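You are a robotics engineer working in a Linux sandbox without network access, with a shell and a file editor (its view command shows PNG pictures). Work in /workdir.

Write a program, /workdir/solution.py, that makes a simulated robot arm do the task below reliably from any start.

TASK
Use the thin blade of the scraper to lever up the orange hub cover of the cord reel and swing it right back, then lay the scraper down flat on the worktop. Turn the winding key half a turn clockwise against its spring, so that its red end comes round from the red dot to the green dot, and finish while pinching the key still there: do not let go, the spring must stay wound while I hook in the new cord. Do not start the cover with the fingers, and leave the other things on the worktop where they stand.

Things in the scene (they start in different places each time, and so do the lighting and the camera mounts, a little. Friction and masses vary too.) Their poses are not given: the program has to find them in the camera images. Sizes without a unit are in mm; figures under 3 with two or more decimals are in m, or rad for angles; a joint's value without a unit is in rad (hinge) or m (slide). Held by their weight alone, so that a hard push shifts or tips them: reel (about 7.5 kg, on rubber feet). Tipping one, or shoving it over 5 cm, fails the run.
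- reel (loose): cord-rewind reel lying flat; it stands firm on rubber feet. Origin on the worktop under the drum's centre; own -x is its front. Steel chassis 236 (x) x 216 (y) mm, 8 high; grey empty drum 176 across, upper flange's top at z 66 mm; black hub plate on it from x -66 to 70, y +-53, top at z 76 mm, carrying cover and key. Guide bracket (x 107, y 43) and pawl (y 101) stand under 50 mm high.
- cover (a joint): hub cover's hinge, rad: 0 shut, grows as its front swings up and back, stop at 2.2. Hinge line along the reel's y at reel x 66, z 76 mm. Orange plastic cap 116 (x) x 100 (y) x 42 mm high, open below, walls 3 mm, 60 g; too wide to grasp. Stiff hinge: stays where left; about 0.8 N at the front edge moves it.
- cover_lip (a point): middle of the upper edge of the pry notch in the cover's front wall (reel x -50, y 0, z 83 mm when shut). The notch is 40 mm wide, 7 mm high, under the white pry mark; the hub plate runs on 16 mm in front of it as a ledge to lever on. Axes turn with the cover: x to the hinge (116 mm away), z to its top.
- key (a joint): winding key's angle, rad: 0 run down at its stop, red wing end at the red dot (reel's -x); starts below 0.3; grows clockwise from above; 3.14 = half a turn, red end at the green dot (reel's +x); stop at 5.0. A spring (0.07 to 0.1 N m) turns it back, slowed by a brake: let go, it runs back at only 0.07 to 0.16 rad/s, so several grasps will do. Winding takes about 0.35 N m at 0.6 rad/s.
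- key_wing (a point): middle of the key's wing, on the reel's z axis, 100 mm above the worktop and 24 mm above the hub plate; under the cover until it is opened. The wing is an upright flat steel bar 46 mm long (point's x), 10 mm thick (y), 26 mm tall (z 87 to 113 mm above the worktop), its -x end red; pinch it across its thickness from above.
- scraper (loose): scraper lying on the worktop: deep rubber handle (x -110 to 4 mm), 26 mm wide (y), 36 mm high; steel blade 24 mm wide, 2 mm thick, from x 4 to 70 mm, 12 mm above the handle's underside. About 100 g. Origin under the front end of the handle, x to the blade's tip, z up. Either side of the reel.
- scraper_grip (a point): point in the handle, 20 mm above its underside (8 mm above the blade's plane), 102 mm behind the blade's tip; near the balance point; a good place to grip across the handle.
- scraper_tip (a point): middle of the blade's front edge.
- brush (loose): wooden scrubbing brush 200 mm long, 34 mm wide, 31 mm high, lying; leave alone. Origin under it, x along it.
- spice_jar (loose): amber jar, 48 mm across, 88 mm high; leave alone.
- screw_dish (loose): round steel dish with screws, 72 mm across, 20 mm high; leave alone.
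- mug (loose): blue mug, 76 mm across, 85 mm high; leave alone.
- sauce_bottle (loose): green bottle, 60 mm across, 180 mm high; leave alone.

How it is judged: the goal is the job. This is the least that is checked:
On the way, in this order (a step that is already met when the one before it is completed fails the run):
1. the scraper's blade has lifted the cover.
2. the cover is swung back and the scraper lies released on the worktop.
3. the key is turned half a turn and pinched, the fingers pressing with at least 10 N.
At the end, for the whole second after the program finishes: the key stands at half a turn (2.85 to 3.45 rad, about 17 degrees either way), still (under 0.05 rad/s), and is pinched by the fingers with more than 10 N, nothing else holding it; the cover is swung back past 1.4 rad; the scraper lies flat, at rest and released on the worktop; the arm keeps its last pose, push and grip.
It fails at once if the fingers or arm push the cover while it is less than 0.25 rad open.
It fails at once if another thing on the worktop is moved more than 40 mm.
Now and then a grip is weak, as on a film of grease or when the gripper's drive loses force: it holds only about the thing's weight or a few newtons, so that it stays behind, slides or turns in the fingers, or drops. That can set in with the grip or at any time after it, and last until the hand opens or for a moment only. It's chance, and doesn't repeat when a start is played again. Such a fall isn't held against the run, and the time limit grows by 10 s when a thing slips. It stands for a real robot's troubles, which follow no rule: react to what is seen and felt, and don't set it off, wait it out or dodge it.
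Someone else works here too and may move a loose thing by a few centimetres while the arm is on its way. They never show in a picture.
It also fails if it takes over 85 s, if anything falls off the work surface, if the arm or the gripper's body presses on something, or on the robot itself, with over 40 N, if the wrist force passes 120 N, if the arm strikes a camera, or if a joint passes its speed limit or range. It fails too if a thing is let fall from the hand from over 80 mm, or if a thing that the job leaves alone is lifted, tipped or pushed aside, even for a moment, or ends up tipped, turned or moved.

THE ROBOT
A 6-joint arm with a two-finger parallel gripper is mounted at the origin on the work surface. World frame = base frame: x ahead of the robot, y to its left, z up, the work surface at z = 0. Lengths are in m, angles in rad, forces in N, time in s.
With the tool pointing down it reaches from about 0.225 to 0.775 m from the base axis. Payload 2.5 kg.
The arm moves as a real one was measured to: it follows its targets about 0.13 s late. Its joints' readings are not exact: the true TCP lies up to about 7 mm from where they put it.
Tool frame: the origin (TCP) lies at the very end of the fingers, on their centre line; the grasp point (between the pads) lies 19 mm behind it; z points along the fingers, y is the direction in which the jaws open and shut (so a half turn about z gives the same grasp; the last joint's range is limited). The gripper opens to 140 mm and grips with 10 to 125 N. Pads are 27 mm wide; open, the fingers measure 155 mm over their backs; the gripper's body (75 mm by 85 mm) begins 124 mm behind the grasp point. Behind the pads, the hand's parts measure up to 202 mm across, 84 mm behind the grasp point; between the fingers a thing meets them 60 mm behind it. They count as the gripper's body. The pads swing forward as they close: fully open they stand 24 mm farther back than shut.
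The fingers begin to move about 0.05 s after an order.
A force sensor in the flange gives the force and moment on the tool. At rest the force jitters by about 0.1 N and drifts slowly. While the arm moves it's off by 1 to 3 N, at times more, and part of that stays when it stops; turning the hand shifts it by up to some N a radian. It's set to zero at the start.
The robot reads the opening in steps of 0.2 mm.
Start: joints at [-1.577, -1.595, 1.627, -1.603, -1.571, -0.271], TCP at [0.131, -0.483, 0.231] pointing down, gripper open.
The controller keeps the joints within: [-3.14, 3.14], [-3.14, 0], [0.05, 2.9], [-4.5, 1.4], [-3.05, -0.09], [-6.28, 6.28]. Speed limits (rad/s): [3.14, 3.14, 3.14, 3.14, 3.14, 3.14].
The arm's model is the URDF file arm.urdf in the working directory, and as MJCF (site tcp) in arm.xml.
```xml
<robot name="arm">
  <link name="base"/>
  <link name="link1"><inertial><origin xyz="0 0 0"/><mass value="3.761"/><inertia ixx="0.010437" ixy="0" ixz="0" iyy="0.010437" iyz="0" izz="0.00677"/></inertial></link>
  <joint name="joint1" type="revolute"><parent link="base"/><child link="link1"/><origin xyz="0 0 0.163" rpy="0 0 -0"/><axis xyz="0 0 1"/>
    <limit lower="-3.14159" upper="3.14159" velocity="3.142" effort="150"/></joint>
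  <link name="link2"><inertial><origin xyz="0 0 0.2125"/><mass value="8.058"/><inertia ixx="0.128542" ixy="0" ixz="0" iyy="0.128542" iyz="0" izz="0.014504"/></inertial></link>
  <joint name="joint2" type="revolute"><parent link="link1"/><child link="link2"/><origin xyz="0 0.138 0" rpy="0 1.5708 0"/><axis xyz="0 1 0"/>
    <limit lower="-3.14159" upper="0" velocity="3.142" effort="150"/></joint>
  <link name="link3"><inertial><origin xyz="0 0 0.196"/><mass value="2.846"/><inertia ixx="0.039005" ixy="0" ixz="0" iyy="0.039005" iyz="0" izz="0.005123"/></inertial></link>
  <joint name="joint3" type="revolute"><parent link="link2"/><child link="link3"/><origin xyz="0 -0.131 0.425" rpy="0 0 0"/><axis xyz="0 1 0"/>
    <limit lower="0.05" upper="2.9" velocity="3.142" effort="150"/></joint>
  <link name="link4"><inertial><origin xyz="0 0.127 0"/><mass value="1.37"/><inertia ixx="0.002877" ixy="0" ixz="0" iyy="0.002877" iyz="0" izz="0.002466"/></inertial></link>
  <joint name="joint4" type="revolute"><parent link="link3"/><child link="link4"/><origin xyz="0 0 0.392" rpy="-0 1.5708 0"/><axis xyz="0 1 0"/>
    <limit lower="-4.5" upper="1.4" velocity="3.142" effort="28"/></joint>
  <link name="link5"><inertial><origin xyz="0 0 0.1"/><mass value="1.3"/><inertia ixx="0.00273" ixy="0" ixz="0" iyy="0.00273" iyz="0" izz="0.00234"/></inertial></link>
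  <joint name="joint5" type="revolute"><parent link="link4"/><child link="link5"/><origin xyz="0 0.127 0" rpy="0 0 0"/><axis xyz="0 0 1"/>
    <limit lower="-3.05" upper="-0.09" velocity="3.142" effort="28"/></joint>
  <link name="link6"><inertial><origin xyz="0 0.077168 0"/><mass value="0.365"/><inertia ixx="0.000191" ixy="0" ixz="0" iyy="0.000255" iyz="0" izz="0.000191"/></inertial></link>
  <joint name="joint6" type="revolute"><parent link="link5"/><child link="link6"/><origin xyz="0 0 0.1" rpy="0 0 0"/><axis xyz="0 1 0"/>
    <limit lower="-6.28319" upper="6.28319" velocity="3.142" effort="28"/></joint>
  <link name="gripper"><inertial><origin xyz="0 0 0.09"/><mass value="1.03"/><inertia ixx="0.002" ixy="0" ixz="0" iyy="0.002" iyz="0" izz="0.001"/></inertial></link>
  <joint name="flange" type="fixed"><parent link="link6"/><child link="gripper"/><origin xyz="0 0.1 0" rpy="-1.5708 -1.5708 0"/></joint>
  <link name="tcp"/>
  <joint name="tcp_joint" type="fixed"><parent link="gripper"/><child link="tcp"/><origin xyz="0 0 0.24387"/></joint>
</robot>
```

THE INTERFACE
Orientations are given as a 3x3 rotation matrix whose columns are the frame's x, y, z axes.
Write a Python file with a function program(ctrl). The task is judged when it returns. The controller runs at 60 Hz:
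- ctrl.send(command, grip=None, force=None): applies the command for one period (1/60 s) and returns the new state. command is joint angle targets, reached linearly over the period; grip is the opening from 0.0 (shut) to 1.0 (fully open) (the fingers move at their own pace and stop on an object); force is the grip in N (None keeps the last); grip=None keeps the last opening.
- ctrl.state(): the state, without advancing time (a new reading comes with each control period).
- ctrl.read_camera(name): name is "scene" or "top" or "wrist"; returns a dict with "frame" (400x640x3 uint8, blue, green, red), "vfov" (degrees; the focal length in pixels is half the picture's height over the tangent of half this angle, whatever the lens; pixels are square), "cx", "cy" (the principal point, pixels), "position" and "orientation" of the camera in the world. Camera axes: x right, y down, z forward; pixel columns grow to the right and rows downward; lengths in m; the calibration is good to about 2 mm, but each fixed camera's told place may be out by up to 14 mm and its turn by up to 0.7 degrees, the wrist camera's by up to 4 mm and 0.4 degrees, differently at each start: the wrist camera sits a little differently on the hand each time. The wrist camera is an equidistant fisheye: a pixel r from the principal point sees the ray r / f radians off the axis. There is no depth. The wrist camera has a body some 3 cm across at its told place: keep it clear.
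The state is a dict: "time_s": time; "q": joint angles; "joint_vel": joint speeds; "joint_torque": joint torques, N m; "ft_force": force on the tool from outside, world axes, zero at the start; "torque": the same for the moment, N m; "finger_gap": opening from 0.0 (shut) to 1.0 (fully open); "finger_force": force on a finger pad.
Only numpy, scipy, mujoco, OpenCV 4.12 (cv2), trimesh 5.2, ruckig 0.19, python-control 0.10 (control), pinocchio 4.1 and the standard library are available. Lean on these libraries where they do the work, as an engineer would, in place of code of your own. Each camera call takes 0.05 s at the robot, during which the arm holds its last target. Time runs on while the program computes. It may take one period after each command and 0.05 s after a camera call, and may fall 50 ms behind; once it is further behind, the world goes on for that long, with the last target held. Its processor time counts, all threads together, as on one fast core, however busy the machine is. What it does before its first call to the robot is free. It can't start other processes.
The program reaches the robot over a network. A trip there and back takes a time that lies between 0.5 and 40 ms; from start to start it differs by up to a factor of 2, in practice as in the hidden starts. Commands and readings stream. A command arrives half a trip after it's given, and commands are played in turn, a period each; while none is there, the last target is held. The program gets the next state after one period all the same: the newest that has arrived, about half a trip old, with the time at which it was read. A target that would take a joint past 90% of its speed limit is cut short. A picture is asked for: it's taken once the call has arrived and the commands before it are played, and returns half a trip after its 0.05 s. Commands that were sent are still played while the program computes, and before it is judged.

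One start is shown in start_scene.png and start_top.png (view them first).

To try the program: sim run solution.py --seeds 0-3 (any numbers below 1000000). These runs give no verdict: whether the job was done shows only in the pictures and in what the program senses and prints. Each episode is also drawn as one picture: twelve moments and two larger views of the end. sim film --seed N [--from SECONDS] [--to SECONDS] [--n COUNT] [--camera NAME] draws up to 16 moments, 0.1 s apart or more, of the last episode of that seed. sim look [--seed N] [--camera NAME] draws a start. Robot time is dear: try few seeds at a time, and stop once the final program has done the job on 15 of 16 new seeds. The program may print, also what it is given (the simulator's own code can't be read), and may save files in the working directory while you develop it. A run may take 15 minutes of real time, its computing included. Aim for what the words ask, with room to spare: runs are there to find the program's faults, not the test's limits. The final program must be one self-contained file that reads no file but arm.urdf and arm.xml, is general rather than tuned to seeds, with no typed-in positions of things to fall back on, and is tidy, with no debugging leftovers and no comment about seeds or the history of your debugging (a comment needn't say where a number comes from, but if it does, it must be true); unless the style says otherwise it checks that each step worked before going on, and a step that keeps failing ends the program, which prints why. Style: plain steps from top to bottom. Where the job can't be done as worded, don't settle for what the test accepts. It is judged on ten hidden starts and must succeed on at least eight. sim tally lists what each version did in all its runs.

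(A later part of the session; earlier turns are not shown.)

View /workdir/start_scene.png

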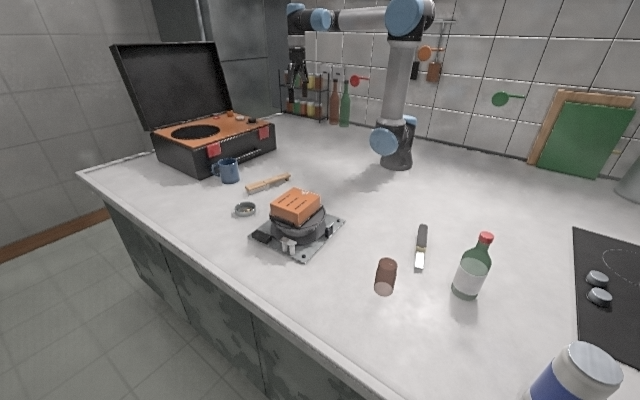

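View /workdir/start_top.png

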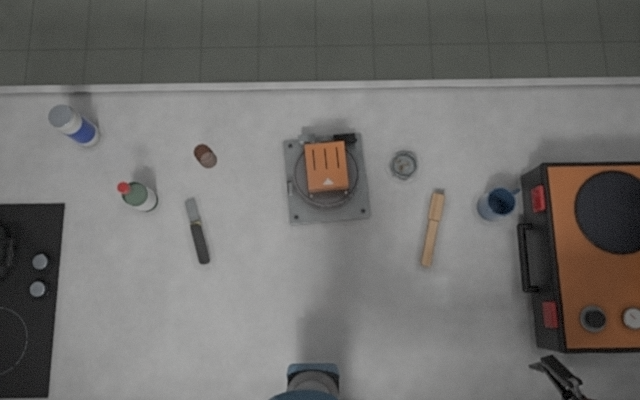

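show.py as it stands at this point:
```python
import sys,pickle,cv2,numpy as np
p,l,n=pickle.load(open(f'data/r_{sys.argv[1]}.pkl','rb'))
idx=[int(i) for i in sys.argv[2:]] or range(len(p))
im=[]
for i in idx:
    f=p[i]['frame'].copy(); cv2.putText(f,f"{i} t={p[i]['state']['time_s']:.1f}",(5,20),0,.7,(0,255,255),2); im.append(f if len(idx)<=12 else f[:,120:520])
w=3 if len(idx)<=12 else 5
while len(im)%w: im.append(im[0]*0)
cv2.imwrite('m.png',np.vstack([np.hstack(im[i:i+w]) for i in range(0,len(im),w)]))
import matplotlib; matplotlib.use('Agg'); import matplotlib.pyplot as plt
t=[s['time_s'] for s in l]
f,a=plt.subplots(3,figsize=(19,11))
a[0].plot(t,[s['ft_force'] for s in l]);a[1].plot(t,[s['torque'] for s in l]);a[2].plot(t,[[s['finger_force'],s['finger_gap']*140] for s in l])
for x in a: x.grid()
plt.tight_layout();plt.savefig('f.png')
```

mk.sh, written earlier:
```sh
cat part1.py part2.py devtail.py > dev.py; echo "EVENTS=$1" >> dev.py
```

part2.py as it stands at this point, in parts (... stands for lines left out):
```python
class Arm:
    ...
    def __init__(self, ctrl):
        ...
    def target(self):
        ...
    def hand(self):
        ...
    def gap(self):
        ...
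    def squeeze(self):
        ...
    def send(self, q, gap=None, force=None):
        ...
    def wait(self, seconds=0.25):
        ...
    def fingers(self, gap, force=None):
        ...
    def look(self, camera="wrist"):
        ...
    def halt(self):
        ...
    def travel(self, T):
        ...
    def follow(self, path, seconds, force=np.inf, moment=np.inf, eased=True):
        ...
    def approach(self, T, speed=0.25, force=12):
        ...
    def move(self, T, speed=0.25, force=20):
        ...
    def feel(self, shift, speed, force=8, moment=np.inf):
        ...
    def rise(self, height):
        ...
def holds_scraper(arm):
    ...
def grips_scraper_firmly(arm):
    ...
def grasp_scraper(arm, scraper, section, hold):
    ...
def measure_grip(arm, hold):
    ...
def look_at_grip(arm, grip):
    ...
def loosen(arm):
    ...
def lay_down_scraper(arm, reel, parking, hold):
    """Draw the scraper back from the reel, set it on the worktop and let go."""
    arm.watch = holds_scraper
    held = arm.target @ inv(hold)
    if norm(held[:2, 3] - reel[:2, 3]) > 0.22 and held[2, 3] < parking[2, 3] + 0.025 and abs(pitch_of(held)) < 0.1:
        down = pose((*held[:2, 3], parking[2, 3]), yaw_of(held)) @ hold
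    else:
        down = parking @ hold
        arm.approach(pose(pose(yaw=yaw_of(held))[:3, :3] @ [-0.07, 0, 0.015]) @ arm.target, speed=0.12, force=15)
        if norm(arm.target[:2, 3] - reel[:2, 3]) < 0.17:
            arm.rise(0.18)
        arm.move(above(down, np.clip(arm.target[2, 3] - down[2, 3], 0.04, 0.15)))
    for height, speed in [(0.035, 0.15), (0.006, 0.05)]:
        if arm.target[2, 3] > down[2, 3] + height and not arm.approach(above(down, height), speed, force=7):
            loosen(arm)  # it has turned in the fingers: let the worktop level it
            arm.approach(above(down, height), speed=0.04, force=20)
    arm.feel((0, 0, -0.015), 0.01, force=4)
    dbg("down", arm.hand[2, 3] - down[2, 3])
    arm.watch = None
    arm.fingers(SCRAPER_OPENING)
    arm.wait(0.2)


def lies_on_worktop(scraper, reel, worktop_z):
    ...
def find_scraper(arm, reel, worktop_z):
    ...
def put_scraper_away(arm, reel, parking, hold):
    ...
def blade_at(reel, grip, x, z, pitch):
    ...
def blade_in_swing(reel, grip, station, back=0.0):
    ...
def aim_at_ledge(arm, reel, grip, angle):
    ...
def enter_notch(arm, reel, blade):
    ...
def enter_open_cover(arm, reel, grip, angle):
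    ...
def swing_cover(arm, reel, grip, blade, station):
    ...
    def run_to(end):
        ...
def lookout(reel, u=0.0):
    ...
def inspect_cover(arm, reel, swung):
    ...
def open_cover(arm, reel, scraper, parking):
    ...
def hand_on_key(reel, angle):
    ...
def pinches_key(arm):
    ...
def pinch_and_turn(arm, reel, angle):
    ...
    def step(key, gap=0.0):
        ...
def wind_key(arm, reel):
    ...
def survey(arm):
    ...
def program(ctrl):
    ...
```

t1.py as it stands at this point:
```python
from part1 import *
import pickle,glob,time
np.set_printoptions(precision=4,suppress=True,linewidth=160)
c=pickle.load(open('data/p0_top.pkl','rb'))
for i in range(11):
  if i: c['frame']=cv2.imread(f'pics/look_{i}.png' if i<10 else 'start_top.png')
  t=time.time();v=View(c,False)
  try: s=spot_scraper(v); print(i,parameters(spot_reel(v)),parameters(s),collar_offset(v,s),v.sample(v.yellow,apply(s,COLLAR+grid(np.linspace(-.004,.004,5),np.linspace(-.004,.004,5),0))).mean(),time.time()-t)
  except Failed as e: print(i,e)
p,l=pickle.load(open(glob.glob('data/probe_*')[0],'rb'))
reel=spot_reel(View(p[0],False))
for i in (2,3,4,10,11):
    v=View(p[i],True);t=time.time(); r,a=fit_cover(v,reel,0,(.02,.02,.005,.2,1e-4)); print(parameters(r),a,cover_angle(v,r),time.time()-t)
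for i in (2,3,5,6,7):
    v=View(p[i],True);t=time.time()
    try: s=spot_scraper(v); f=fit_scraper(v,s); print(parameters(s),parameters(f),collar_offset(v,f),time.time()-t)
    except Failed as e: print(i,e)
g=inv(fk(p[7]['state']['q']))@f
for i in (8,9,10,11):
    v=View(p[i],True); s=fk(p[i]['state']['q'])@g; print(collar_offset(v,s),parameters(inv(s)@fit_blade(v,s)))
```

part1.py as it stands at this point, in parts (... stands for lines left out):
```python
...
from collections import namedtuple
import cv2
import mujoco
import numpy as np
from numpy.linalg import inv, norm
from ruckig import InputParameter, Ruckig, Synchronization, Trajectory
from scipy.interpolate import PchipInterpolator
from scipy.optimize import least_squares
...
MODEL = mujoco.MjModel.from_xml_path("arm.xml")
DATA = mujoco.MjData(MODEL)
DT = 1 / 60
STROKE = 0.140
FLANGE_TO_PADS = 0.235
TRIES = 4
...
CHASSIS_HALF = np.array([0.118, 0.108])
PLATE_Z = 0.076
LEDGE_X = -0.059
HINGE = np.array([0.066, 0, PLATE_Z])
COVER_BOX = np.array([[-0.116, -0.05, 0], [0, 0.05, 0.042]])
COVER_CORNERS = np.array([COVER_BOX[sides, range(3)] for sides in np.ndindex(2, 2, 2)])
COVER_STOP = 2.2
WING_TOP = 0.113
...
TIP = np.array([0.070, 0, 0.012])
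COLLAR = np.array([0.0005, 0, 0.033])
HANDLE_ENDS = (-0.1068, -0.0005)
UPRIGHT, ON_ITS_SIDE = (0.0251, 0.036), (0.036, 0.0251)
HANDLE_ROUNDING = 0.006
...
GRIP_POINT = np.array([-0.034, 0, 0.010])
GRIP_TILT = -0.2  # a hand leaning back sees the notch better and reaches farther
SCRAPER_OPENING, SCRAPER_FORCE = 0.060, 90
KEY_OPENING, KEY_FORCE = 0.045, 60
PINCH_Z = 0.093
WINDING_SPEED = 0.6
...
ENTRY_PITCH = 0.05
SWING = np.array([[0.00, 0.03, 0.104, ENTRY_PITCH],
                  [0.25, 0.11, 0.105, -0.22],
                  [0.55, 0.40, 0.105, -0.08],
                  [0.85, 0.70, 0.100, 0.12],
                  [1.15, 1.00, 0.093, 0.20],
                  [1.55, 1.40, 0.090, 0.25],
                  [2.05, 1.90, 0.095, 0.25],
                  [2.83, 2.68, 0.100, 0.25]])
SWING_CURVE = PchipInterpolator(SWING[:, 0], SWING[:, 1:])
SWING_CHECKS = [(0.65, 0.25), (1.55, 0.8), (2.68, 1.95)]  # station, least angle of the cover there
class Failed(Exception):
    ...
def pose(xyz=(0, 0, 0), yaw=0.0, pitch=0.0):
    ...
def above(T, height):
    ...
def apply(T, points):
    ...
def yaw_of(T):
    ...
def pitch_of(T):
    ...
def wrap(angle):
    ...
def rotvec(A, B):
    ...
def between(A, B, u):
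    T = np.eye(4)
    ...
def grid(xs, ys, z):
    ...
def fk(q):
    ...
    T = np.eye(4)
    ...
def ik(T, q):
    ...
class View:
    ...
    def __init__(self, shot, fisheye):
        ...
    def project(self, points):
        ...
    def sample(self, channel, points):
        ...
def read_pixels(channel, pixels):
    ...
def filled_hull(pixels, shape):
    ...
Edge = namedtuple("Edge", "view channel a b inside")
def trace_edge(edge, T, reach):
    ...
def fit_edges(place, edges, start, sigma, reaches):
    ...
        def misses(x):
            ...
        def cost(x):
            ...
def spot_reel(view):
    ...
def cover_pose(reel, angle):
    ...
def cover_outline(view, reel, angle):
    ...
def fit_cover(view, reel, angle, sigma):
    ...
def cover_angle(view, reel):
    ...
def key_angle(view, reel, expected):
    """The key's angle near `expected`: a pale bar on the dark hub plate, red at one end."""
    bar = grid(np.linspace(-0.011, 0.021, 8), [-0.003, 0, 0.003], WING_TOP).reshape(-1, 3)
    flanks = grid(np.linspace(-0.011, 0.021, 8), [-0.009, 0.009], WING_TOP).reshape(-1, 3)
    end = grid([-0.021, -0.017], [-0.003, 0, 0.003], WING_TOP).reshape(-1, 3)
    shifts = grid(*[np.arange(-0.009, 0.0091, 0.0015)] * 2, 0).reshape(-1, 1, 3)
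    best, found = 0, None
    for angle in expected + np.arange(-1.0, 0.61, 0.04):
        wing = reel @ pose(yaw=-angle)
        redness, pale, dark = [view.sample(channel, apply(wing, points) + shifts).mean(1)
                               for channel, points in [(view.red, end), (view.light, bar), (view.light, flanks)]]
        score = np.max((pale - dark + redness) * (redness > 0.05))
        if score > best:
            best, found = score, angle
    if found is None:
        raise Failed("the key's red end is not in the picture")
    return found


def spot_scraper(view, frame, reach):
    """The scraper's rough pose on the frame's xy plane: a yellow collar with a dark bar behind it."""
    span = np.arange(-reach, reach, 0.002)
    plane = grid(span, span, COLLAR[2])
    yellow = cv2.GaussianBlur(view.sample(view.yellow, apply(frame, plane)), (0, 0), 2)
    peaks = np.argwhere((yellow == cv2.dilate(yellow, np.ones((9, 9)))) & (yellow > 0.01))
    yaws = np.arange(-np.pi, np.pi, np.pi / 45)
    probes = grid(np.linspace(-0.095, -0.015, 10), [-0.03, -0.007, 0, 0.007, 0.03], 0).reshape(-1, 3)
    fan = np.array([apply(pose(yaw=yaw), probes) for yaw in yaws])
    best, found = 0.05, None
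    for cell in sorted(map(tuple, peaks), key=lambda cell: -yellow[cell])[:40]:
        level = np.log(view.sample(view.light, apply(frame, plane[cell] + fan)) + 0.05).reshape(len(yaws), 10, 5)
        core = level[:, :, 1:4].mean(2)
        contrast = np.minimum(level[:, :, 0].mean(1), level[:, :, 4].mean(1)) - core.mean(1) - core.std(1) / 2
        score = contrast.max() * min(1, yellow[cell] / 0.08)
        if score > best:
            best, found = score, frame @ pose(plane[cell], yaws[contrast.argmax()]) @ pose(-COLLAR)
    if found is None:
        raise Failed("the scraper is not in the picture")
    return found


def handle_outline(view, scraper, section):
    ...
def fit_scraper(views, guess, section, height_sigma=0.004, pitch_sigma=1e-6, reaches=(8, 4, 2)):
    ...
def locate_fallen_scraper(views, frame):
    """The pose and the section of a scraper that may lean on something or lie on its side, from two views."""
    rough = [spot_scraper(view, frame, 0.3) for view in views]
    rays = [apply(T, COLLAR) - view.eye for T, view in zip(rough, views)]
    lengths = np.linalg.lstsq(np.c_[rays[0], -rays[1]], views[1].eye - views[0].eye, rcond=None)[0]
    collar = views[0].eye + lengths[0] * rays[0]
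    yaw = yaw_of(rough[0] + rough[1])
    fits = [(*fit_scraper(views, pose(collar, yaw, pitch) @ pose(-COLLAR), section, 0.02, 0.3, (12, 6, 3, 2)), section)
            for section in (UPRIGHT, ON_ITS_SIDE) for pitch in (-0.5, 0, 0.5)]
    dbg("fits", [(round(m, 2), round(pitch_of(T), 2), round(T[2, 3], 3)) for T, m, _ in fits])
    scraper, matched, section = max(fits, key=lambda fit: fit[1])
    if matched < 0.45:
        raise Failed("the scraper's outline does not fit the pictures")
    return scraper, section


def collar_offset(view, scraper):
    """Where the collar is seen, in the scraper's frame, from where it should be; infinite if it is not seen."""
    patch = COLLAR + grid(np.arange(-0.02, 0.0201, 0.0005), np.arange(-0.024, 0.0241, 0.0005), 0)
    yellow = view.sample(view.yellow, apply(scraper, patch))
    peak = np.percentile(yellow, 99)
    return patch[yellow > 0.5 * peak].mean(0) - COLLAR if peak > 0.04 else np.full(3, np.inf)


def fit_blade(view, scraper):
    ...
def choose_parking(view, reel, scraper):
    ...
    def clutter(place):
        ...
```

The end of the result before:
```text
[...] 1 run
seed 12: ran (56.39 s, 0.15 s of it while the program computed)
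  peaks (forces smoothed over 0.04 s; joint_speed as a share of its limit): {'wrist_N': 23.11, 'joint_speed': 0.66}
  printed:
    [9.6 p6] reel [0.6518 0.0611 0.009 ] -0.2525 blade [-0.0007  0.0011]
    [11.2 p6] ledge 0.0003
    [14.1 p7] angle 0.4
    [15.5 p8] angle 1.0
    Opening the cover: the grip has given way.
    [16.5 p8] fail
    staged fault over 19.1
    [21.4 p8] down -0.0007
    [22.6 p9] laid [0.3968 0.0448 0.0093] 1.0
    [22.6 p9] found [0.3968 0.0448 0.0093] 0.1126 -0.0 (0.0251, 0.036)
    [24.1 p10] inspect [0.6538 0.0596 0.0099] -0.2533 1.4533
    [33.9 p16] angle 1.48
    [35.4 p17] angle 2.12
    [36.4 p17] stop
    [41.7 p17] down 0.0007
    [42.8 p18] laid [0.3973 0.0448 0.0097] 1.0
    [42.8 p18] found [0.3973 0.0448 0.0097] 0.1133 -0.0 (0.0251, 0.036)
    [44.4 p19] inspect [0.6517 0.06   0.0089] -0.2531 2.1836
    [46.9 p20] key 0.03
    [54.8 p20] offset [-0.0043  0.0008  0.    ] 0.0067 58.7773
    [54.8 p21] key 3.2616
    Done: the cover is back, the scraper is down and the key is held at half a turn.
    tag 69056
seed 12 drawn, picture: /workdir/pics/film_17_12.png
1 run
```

```bash
cd /workdir; python3 - <<'E'
s=open('part2.py').read()
s=s.replace('''    arm.feel((0, 0, -0.015), 0.01, force=4)
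''','''    if arm.target[2, 3] > down[2, 3] + 0.002:
        arm.feel((0, 0, down[2, 3] - 0.008 - arm.target[2, 3]), 0.01, force=4)
''')
open('part2.py','w').write(s)
E
sh mk.sh '[["angle",1,0.9,.5,29]]'; sim run dev.py --seeds 13 | grep -v 'scraper \[\|] grip '
sh mk.sh '[["stop",0,1.9,.5,29]]'; sim run dev.py --seeds 14| grep -v 'scraper \[\|] grip '
```

```bash
cd /workdir; mkdir -p tops; for s in $(seq 100 135); do f=$(sim look --seed $s --camera top | sed 's/picture: //'); cp $f tops/$s.png; done
cat > t6.py <<'E'
from part1 import *
import pickle,glob,time
c=pickle.load(open('data/p0_top.pkl','rb')); ims=[]
for f in sorted(glob.glob('tops/*')):
    c['frame']=cv2.imread(f); v=View(c,False); im=c['frame'].copy()
    try:
        r=spot_reel(v); s=spot_scraper(v,pose((.5,0,0)),.5); k=choose_parking(v,r,s)
        for T,pts,col in ((r,[(-.05,0,.118),(.066,0,.118)],(255,0,0)),(s,[(-.11,0,.03),(.07,0,.03)],(0,0,255)),(k,[(-.11,0,.03),(.07,0,.03)],(0,255,0))):
            a,b=v.project(apply(T,pts)).round().astype(int); cv2.arrowedLine(im,tuple(a),tuple(b),col,1,tipLength=.25)
        print(f, round(v.sample(v.yellow,apply(s,COLLAR+grid(np.linspace(-.003,.003,5),np.linspace(-.003,.003,5),0))).mean(),3),end='; ')
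    except Failed as e: print(f,e)
    ims.append(cv2.resize(im[80:340,90:540],(333,192)))
cv2.imwrite('m1.png',np.vstack([np.hstack(ims[i:i+6]) for i in range(0,36,6)]))
E
python3 t6.py
```

View /workdir/m1.png

```text
seed 13: ran (57.39 s, 1.08 s of it while the program computed)
  peaks (forces smoothed over 0.04 s; joint_speed as a share of its limit): {'wrist_N': 84.6, 'joint_speed': 0.58}; upsets: ['scraper was moved 32 mm at 1.8 s']
  printed:
    [9.4 p6] reel [0.6934 0.0455 0.0098] -0.1866 blade [-0.0006 -0.0002]
    [11.3 p6] ledge -0.0022
    [14.2 p7] angle 0.4
    [15.7 p8] angle 1.0
    Opening the cover: the grip has given way.
    [16.9 p8] fail
    staged fault over 16.9
    [20.1 p10] fits [(np.float64(0.58), np.float64(-0.51), np.float64(0.081)), (np.float64(0.35), np.float64(-0.02), np.float64(0.065)), (np.float64(0.45), np.float64(0.59), np.float64(0.054)), (np.float64(0.43), np.float64(0.21), np.float64(0.027)), (np.float64(0.45), np.float64(0.18), np.float64(0.026)), (np.float64(0.44), np.float64(0.56), np.float64(0.063))]
    [20.1 p10] found [0.732  0.0822 0.0813] 1.0638 -0.5084 (0.0251, 0.036)
    The scraper has fallen against something; fetching it.
    Putting the scraper down: the scraper's outline does not fit the picture.
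    [24.4 p12] fail
    [27.8 p14] fits [(np.float64(0.46), np.float64(-0.5), np.float64(0.08)), (np.float64(0.44), np.float64(0.59), np.float64(0.054)), (np.float64(0.45), np.float64(0.59), np.float64(0.054)), (np.float64(0.41), np.float64(-0.36), np.float64(0.083)), (np.float64(0.41), np.float64(0.2), np.float64(0.028)), (np.float64(0.43), np.float64(0.5), np.float64(0.072))]
    [27.8 p14] found [0.7277 0.0839 0.0797] 1.2416 -0.5006 (0.0251, 0.036)
    The scraper has fallen against something; fetching it.
    Putting the scraper down: the scraper's outline does not fit the picture.
    [34.5 p18] fail
    [37.8 p20] fits [(np.float64(0.58), np.float64(-0.41), np.float64(0.108)), (np.float64(0.57), np.float64(-0.44), np.float64(0.108)), (np.float64(0.41), np.float64(0.47), np.float64(0.079)), (np.float64(0.56), np.float64(-0.5), np.float64(0.103)), (np.float64(0.33), np.float64(-0.27), np.float64(0.088)), (np.float64(0.54), np.float64(0.75), np.float64(0.127))]
    [37.8 p20] found [0.7306 0.0585 0.1075] -0.1158 -0.4143 (0.0251, 0.036)
    The scraper has fallen against something; fetching it.
    Putting the scraper down: the hand did not come to rest round the scraper's handle.
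    [45.9 p28] fail
    [49.5 p30] fits [(np.float64(0.6), np.float64(-0.61), np.float64(0.03)), (np.float64(0.6), np.float64(-0.12), np.float64(0.066)), (np.float64(0.77), np.float64(0.85), np.float64(0.069)), (np.float64(0.49), np.float64(-0.55), np.float64(0.007)), (np.float64(0.6), np.float64(-0.14), np.float64(0.084)), (np.float64(0.59), np.float64(0.76), np.float64(0.064))]
    [49.5 p30] found [0.7608 0.0657 0.0692] 2.9421 0.8474 (0.0251, 0.036)
    The scraper has fallen against something; fetching it.
    Putting the scraper down: the scraper's outline does not fit the picture.
    [55.9 p32] fail
    Stopped: the scraper could not be laid on the worktop.
    tag 67718
seed 13 drawn, picture: /workdir/pics/film_18_13.png
1 run
seed 14: ran (52.07 s, 0.67 s of it while the program computed)
  peaks (forces smoothed over 0.04 s; joint_speed as a share of its limit): {'wrist_N': 25.63, 'joint_speed': 0.56}
  printed:
    [8.7 p6] reel [ 0.6892 -0.0223  0.0071] 0.296 blade [-0.0014  0.0008]
    [10.2 p6] ledge 0.0007
    [13.2 p7] angle 0.44
    [14.7 p8] angle 1.0
    [16.1 p9] angle 2.16
    [17.1 p9] stop
    Putting the scraper down: the grip has given way.
    [19.4 p9] fail
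    staged fault over 19.4
    [22.3 p11] fits [(np.float64(0.54), np.float64(-0.72), np.float64(-0.005)), (np.float64(0.6), np.float64(-0.12), np.float64(-0.003)), (np.float64(0.61), np.float64(0.86), np.float64(0.047)), (np.float64(0.68), np.float64(-0.61), np.float64(0.017)), (np.float64(0.78), np.float64(-0.12), np.float64(0.007)), (np.float64(0.68), np.float64(0.65), np.float64(-0.002))]
    [22.3 p11] found [ 0.4781 -0.0658  0.0069] 0.6797 -0.1196 (0.036, 0.0251)
    The scraper has fallen against something; fetching it.
    [30.6 p14] down 0.0046
    [31.8 p15] laid [ 0.4365  0.0066 -0.0138] 0.625
    [35.0 p17] fits [(np.float64(0.69), np.float64(-0.34), np.float64(0.031)), (np.float64(0.69), np.float64(-0.34), np.float64(0.03)), (np.float64(0.67), np.float64(0.38), np.float64(-0.009)), (np.float64(0.78), np.float64(-0.58), np.float64(0.029)), (np.float64(1.0), np.float64(-0.14), np.float64(0.009)), (np.float64(0.99), np.float64(0.22), np.float64(-0.009))]
    [35.0 p17] found [ 0.4391 -0.0035  0.0089] -0.0391 -0.1371 (0.036, 0.0251)
    The scraper has fallen against something; fetching it.
    [42.1 p20] down 0.0052
    [43.2 p21] laid [ 0.4353  0.0082 -0.0135] 0.6042
    [46.5 p23] fits [(np.float64(0.68), np.float64(-0.33), np.float64(0.029)), (np.float64(0.67), np.float64(-0.33), np.float64(0.029)), (np.float64(0.69), np.float64(0.42), np.float64(-0.007)), (np.float64(0.79), np.float64(-0.6), np.float64(0.032)), (np.float64(1.0), np.float64(-0.14), np.float64(0.01)), (np.float64(1.0), np.float64(0.22), np.float64(-0.01))]
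    [46.5 p23] found [ 0.4378 -0.0023  0.0097] -0.0561 -0.1436 (0.036, 0.0251)
    The scraper has fallen against something; fetching it.
    Stopped: the scraper could not be laid on the worktop.
    tag 08542
seed 14 drawn, picture: /workdir/pics/film_19_14.png
1 run
```

```text
tops/100.png 0.1; tops/101.png 0.108; tops/102.png 0.106; tops/103.png 0.091; tops/104.png 0.099; tops/105.png 0.087; tops/106.png 0.074; tops/107.png 0.074; tops/108.png 0.082; tops/109.png 0.078; tops/110.png 0.093; tops/111.png 0.063; tops/112.png 0.126; tops/113.png 0.098; tops/114.png 0.12; tops/115.png 0.076; tops/116.png 0.057; tops/117.png 0.114; tops/118.png 0.062; tops/119.png 0.07; tops/120.png 0.057; tops/121.png 0.11; tops/122.png 0.065; tops/123.png 0.085; tops/124.png 0.11; tops/125.png 0.086; tops/126.png 0.088; tops/127.png 0.075; tops/128.png 0.068; tops/129.png 0.08; tops/130.png 0.127; tops/131.png 0.136; tops/132.png 0.149; tops/133.png 0.037; tops/134.png 0.073; tops/135.png 0.115;
```

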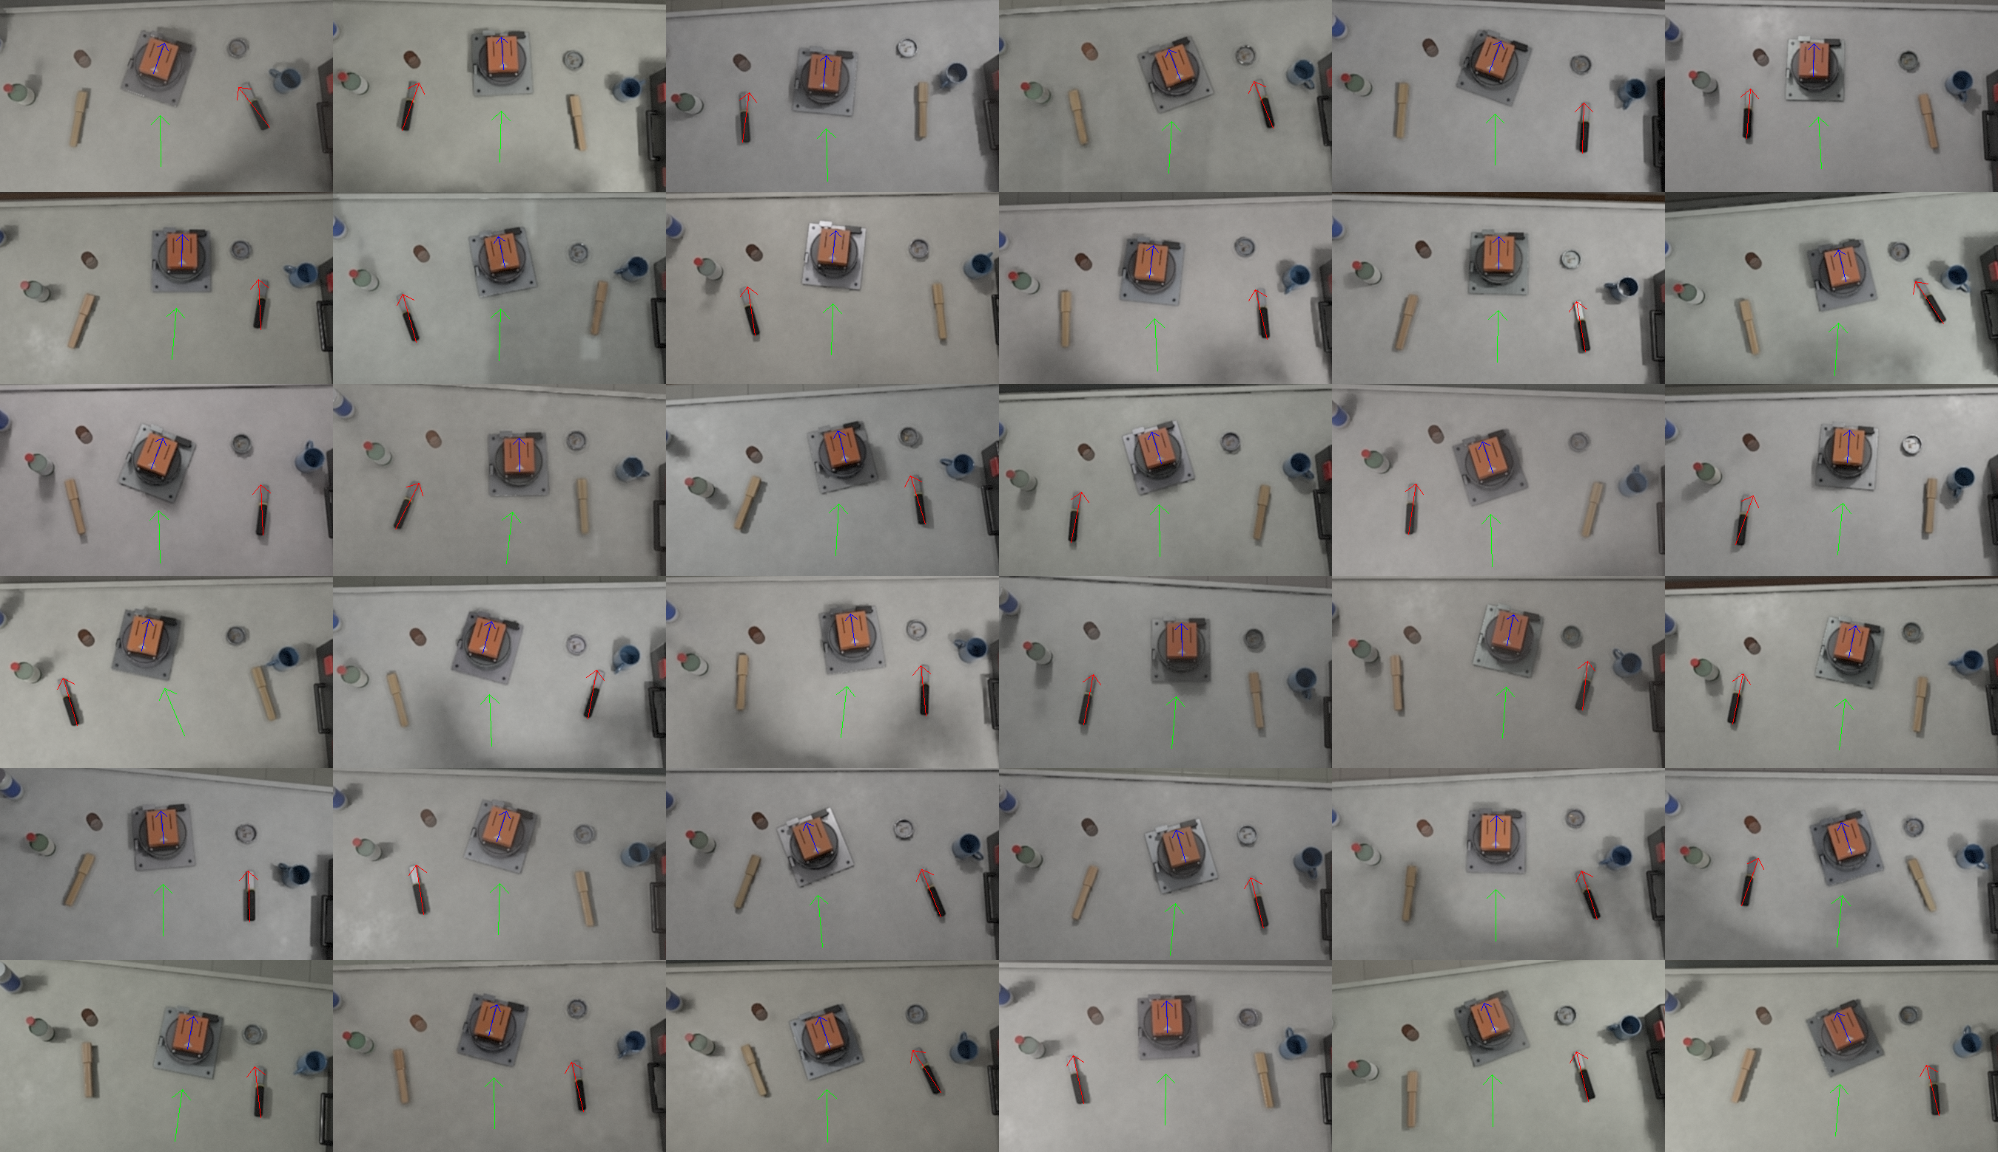

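```bash
cd /workdir; python3 show.py 08542 10 11 12 16 17 21; cp m.png m1.png; python3 show.py 67718 9 10 11 12 19 20;  python3 -c "
import cv2,numpy as np
cv2.imwrite('m.png',np.vstack([cv2.imread('m.png'),cv2.imread('m1.png')]))"
```

View /workdir/m.png

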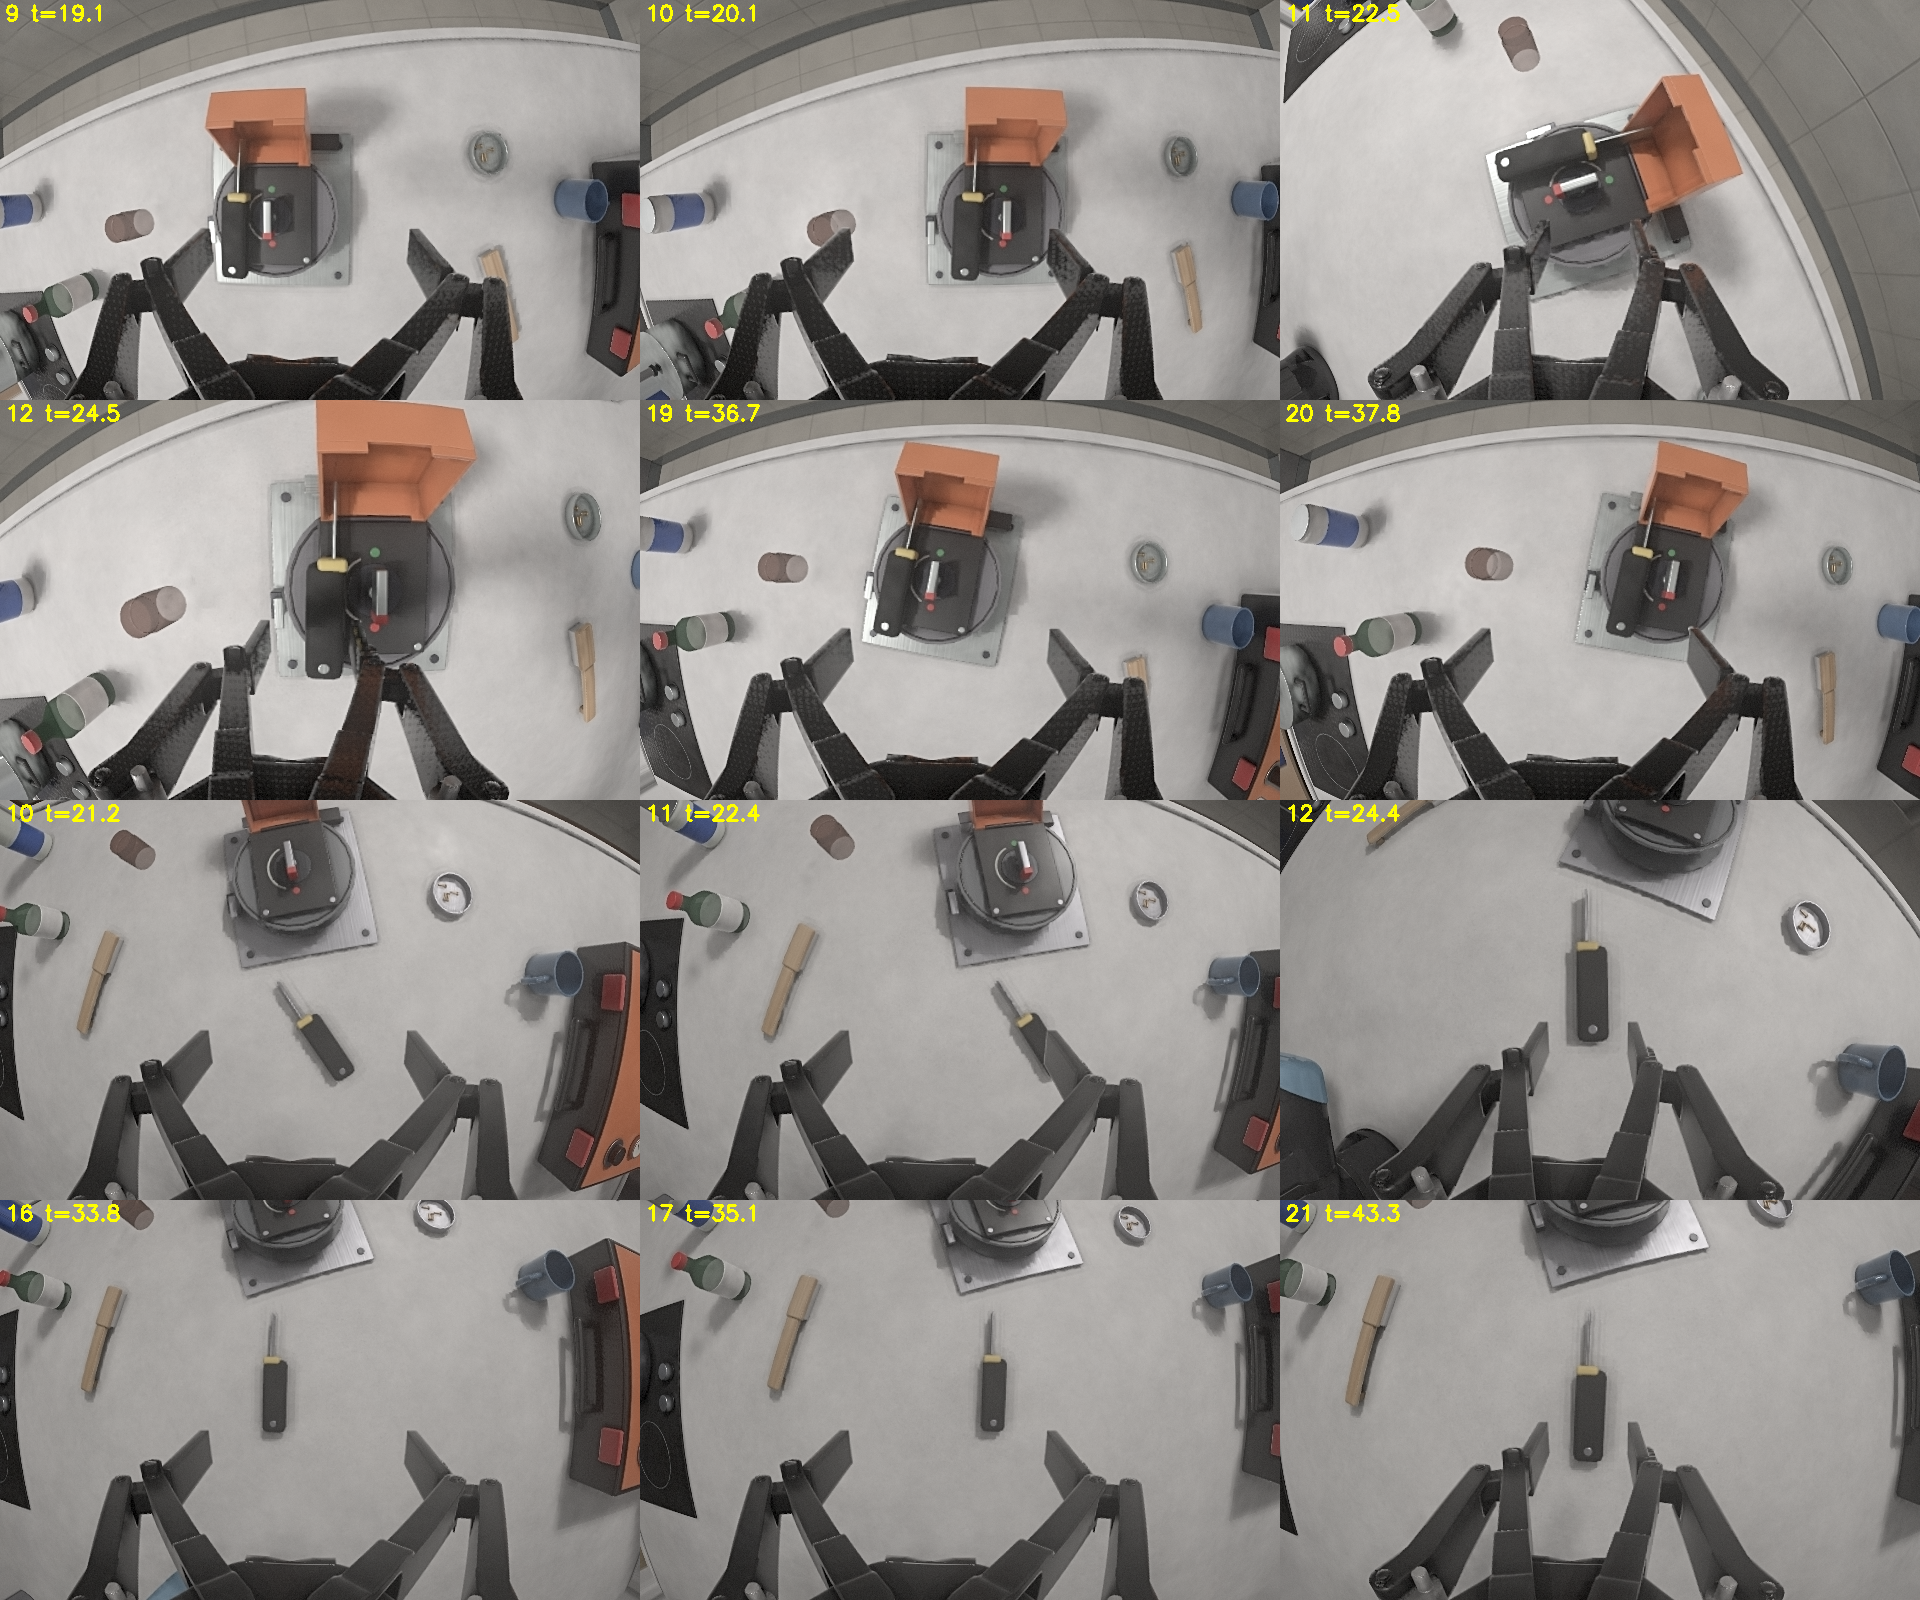

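```bash
cd /workdir; python3 - <<'E'
s=open('part1.py').read()
a=s.index("    fits = [(*fit_scraper"); b=s.index("def collar_offset")
s=s[:a]+'''    fits = []
    for section in (UPRIGHT, ON_ITS_SIDE):
        for pitch in (0, -0.7, -0.35, 0.4):
            guess = pose(collar, yaw, pitch) @ pose((0, 0, 0.003 - section[1]))
            scraper, matched = fit_scraper(views, guess, section, 0.02, 0.3 if pitch else 1e-6, (12, 6, 3, 2))
            fits.append((matched + (0 if pitch else 0.08), scraper, section))  # in doubt it lies level
    dbg("fits", [(round(float(m), 2), round(float(pitch_of(T)), 2), round(float(T[2, 3]), 3)) for m, T, _ in fits])
    score, scraper, section = max(fits, key=lambda fit: fit[0])
    if score < 0.7:
        raise Failed("the scraper's outline does not fit the pictures")
    return scraper, section


'''+s[b:]
a=s.index("    fan = np.array"); b=s.index("    if found is None:\n        raise Failed(\"the scraper is not")
s=s[:a]+'''    bars = np.array([apply(pose(yaw=yaw), probes) for yaw in yaws])
    collars = np.array([apply(pose(yaw=yaw), grid([0], np.linspace(-0.012, 0.012, 7), 0)[0]) for yaw in yaws])
    best, found = 0.03, None
    for cell in sorted(map(tuple, peaks), key=lambda cell: -yellow[cell])[:40]:
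        level = np.log(view.sample(view.light, apply(frame, plane[cell] + bars)) + 0.05).reshape(len(yaws), 10, 5)
        core = level[:, :, 1:4].mean(2)
        contrast = np.minimum(level[:, :, 0].mean(1), level[:, :, 4].mean(1)) - core.mean(1) - core.std(1) / 2
        across = view.sample(view.yellow, apply(frame, plane[cell] + collars)).mean(1).clip(1e-6)
        score = contrast * across / across.max() * min(1, yellow[cell] / 0.08)
        if score.max() > best:
            best, found = score.max(), frame @ pose(plane[cell], yaws[score.argmax()]) @ pose(-COLLAR)
'''+s[b:]
open('part1.py','w').write(s)
E
cat > t7.py <<'E'
import part1
from part1 import *
import pickle,glob,time
part1.dbg=print
np.set_printoptions(precision=3,suppress=True,linewidth=160)
def par(T): return np.r_[T[:3,3],yaw_of(T),pitch_of(T)]
for f in sorted(glob.glob('data/r_*')):
    p,l,n=pickle.load(open(f,'rb')); V=[View(c,c['name']=='wrist') for c in p]
    idx=[i for t,i,a in n if a[0]=='fits']+([len(p)-2] if p[-1]['name']=='scene' else [])
    for i in idx:
        try:
            t=time.time();T,sec=locate_fallen_scraper(V[i-2:i],pose((*V[i-1].eye[:2],0.007)));print(f,i,par(T),sec,round(time.time()-t,2))
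        except Failed as e: print(f,i,e)
    s=spot_scraper(V[0],pose((.5,0,0)),.5); o=[]
    for i in (1,2,3):
        s,m=fit_scraper([V[i]],spot_scraper(V[i],s,.12),UPRIGHT); o.append(round(float(m),2))
    print('   ',o)
E
python3 t7.py; python3 t6.py
```

```text
fits [(0.59, -0.0, -0.005), (0.52, -0.74, -0.004), (0.64, -0.12, -0.001), (0.6, 0.86, 0.047), (0.74, -0.0, 0.004), (0.66, -0.61, 0.017), (0.78, -0.12, 0.007), (0.69, 0.65, -0.002)]
data/r_08542.pkl 12 [ 0.478 -0.066  0.007  0.681 -0.118] (0.036, 0.0251) 0.42
fits [(0.72, -0.0, -0.017), (0.48, -0.65, 0.04), (0.69, -0.34, 0.03), (0.72, 0.38, -0.012), (1.08, -0.0, -0.0), (0.77, -0.58, 0.029), (1.0, -0.15, 0.01), (1.0, 0.22, -0.009)]
data/r_08542.pkl 18 [ 0.437 -0.003 -0.    -0.037 -0.   ] (0.036, 0.0251) 0.37
fits [(0.83, -0.0, -0.013), (0.49, -0.64, 0.039), (0.69, -0.33, 0.029), (0.69, 0.42, -0.007), (1.04, -0.0, -0.001), (0.78, -0.59, 0.032), (1.0, -0.15, 0.01), (1.0, 0.22, -0.01)]
data/r_08542.pkl 24 [ 0.436 -0.002 -0.001 -0.058 -0.   ] (0.036, 0.0251) 0.24
    [1.0, 1.0, 0.92]
    [0.88, 1.0, 0.98]
fits [(0.73, -0.0, -0.022), (0.71, -0.39, 0.045), (1.0, -0.33, 0.042), (0.69, 0.53, -0.018), (0.61, -0.0, -0.005), (0.58, -0.66, 0.038), (0.76, -0.21, 0.018), (0.62, 0.71, 0.011)]
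data/r_15056.pkl 10 [ 0.559  0.08   0.042 -0.224 -0.335] (0.0251, 0.036) 0.29
    [1.0, 1.0, 1.0]
fits [(0.52, -0.0, 0.039), (0.97, -0.76, 0.085), (0.97, -0.76, 0.085), (0.7, -0.83, 0.09), (0.51, -0.0, 0.058), (0.69, -0.72, 0.068), (0.76, -0.72, 0.065), (0.44, -0.09, 0.065)]
data/r_26028.pkl 12 [ 0.589  0.039  0.085  0.129 -0.764] (0.0251, 0.036) 0.26
    [1.0, 1.0, 0.88]
fits [(0.68, -0.0, -0.014), (0.99, -0.35, 0.047), (0.99, -0.35, 0.047), (0.73, 0.43, -0.012), (0.64, -0.0, -0.004), (0.49, -0.42, 0.028), (0.69, -0.17, 0.014), (0.58, 0.35, -0.012)]
data/r_26118.pkl 9 [ 0.582 -0.063  0.047  0.253 -0.353] (0.0251, 0.036) 0.44
    [1.0, 1.0, 0.85]
    [1.0, 1.0, 0.98]
    [1.0, 1.0, 0.96]
    [1.0, 1.0, 1.0]
fits [(0.46, 0.0, 0.106), (0.48, -0.58, 0.08), (0.49, -0.5, 0.079), (0.4, 0.48, 0.062), (0.39, 0.0, 0.09), (0.55, -0.49, 0.089), (0.35, -0.22, 0.074), (0.51, 0.59, 0.064)]
data/r_67718.pkl 11 the scraper's outline does not fit the pictures
fits [(0.41, 0.0, 0.097), (0.55, -0.54, 0.094), (0.47, -0.5, 0.079), (0.42, 0.18, 0.089), (0.44, 0.0, 0.08), (0.49, -0.53, 0.098), (0.36, -0.41, 0.097), (0.47, 0.23, 0.094)]
data/r_67718.pkl 15 the scraper's outline does not fit the pictures
fits [(0.64, -0.0, 0.038), (0.44, -0.47, 0.058), (0.66, -0.11, 0.045), (0.53, 0.5, 0.081), (0.49, -0.0, 0.055), (0.39, -0.54, 0.064), (0.48, -0.42, 0.114), (0.56, 0.7, 0.127)]
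data/r_67718.pkl 21 the scraper's outline does not fit the pictures
fits [(0.68, -0.0, 0.046), (0.56, -0.61, 0.031), (0.59, -0.05, 0.049), (0.57, 0.69, 0.039), (0.67, -0.0, 0.06), (0.41, -0.59, 0.036), (0.61, -0.14, 0.084), (0.6, 0.76, 0.063)]
data/r_67718.pkl 31 the scraper's outline does not fit the pictures
    [0.81, 1.0, 0.94]
    [1.0, 1.0, 0.94]
    [1.0, 1.0, 0.85]
    [1.0, 1.0, 0.85]
    [1.0, 1.0, 0.98]
fits [(1.08, 0.0, 0.002), (1.0, 0.03, -0.001), (1.0, 0.02, 0.001), (1.0, 0.03, -0.0), (0.82, 0.0, 0.009), (0.73, 0.04, 0.005), (0.74, 0.04, 0.006), (0.74, 0.05, 0.005)]
data/r_97630.pkl 8 [0.504 0.361 0.002 0.288 0.   ] (0.0251, 0.036) 0.26
    [1.0, 1.0, 1.0]
fits [(0.46, -0.0, 0.019), (0.85, -0.8, 0.085), (0.85, -0.81, 0.087), (0.44, 0.05, 0.017), (0.48, -0.0, 0.028), (0.8, -0.74, 0.062), (0.8, -0.74, 0.063), (0.36, 0.02, 0.031)]
data/r_97976.pkl 15 [ 0.591  0.05   0.085 -0.244 -0.8  ] (0.0251, 0.036) 0.59
    [1.0, 1.0, 0.98]
tops/100.png 0.1; tops/101.png 0.108; tops/102.png 0.106; tops/103.png 0.091; tops/104.png 0.099; tops/105.png 0.087; tops/106.png 0.074; tops/107.png 0.074; tops/108.png 0.082; tops/109.png 0.078; tops/110.png 0.093; tops/111.png 0.063; tops/112.png 0.126; tops/113.png 0.098; tops/114.png 0.12; tops/115.png 0.076; tops/116.png 0.057; tops/117.png 0.114; tops/118.png 0.062; tops/119.png 0.07; tops/120.png 0.057; tops/121.png 0.11; tops/122.png 0.065; tops/123.png 0.085; tops/124.png 0.11; tops/125.png 0.086; tops/126.png 0.088; tops/127.png 0.075; tops/128.png 0.068; tops/129.png 0.08; tops/130.png 0.127; tops/131.png 0.136; tops/132.png 0.149; tops/133.png 0.037; tops/134.png 0.073; tops/135.png 0.115;
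```

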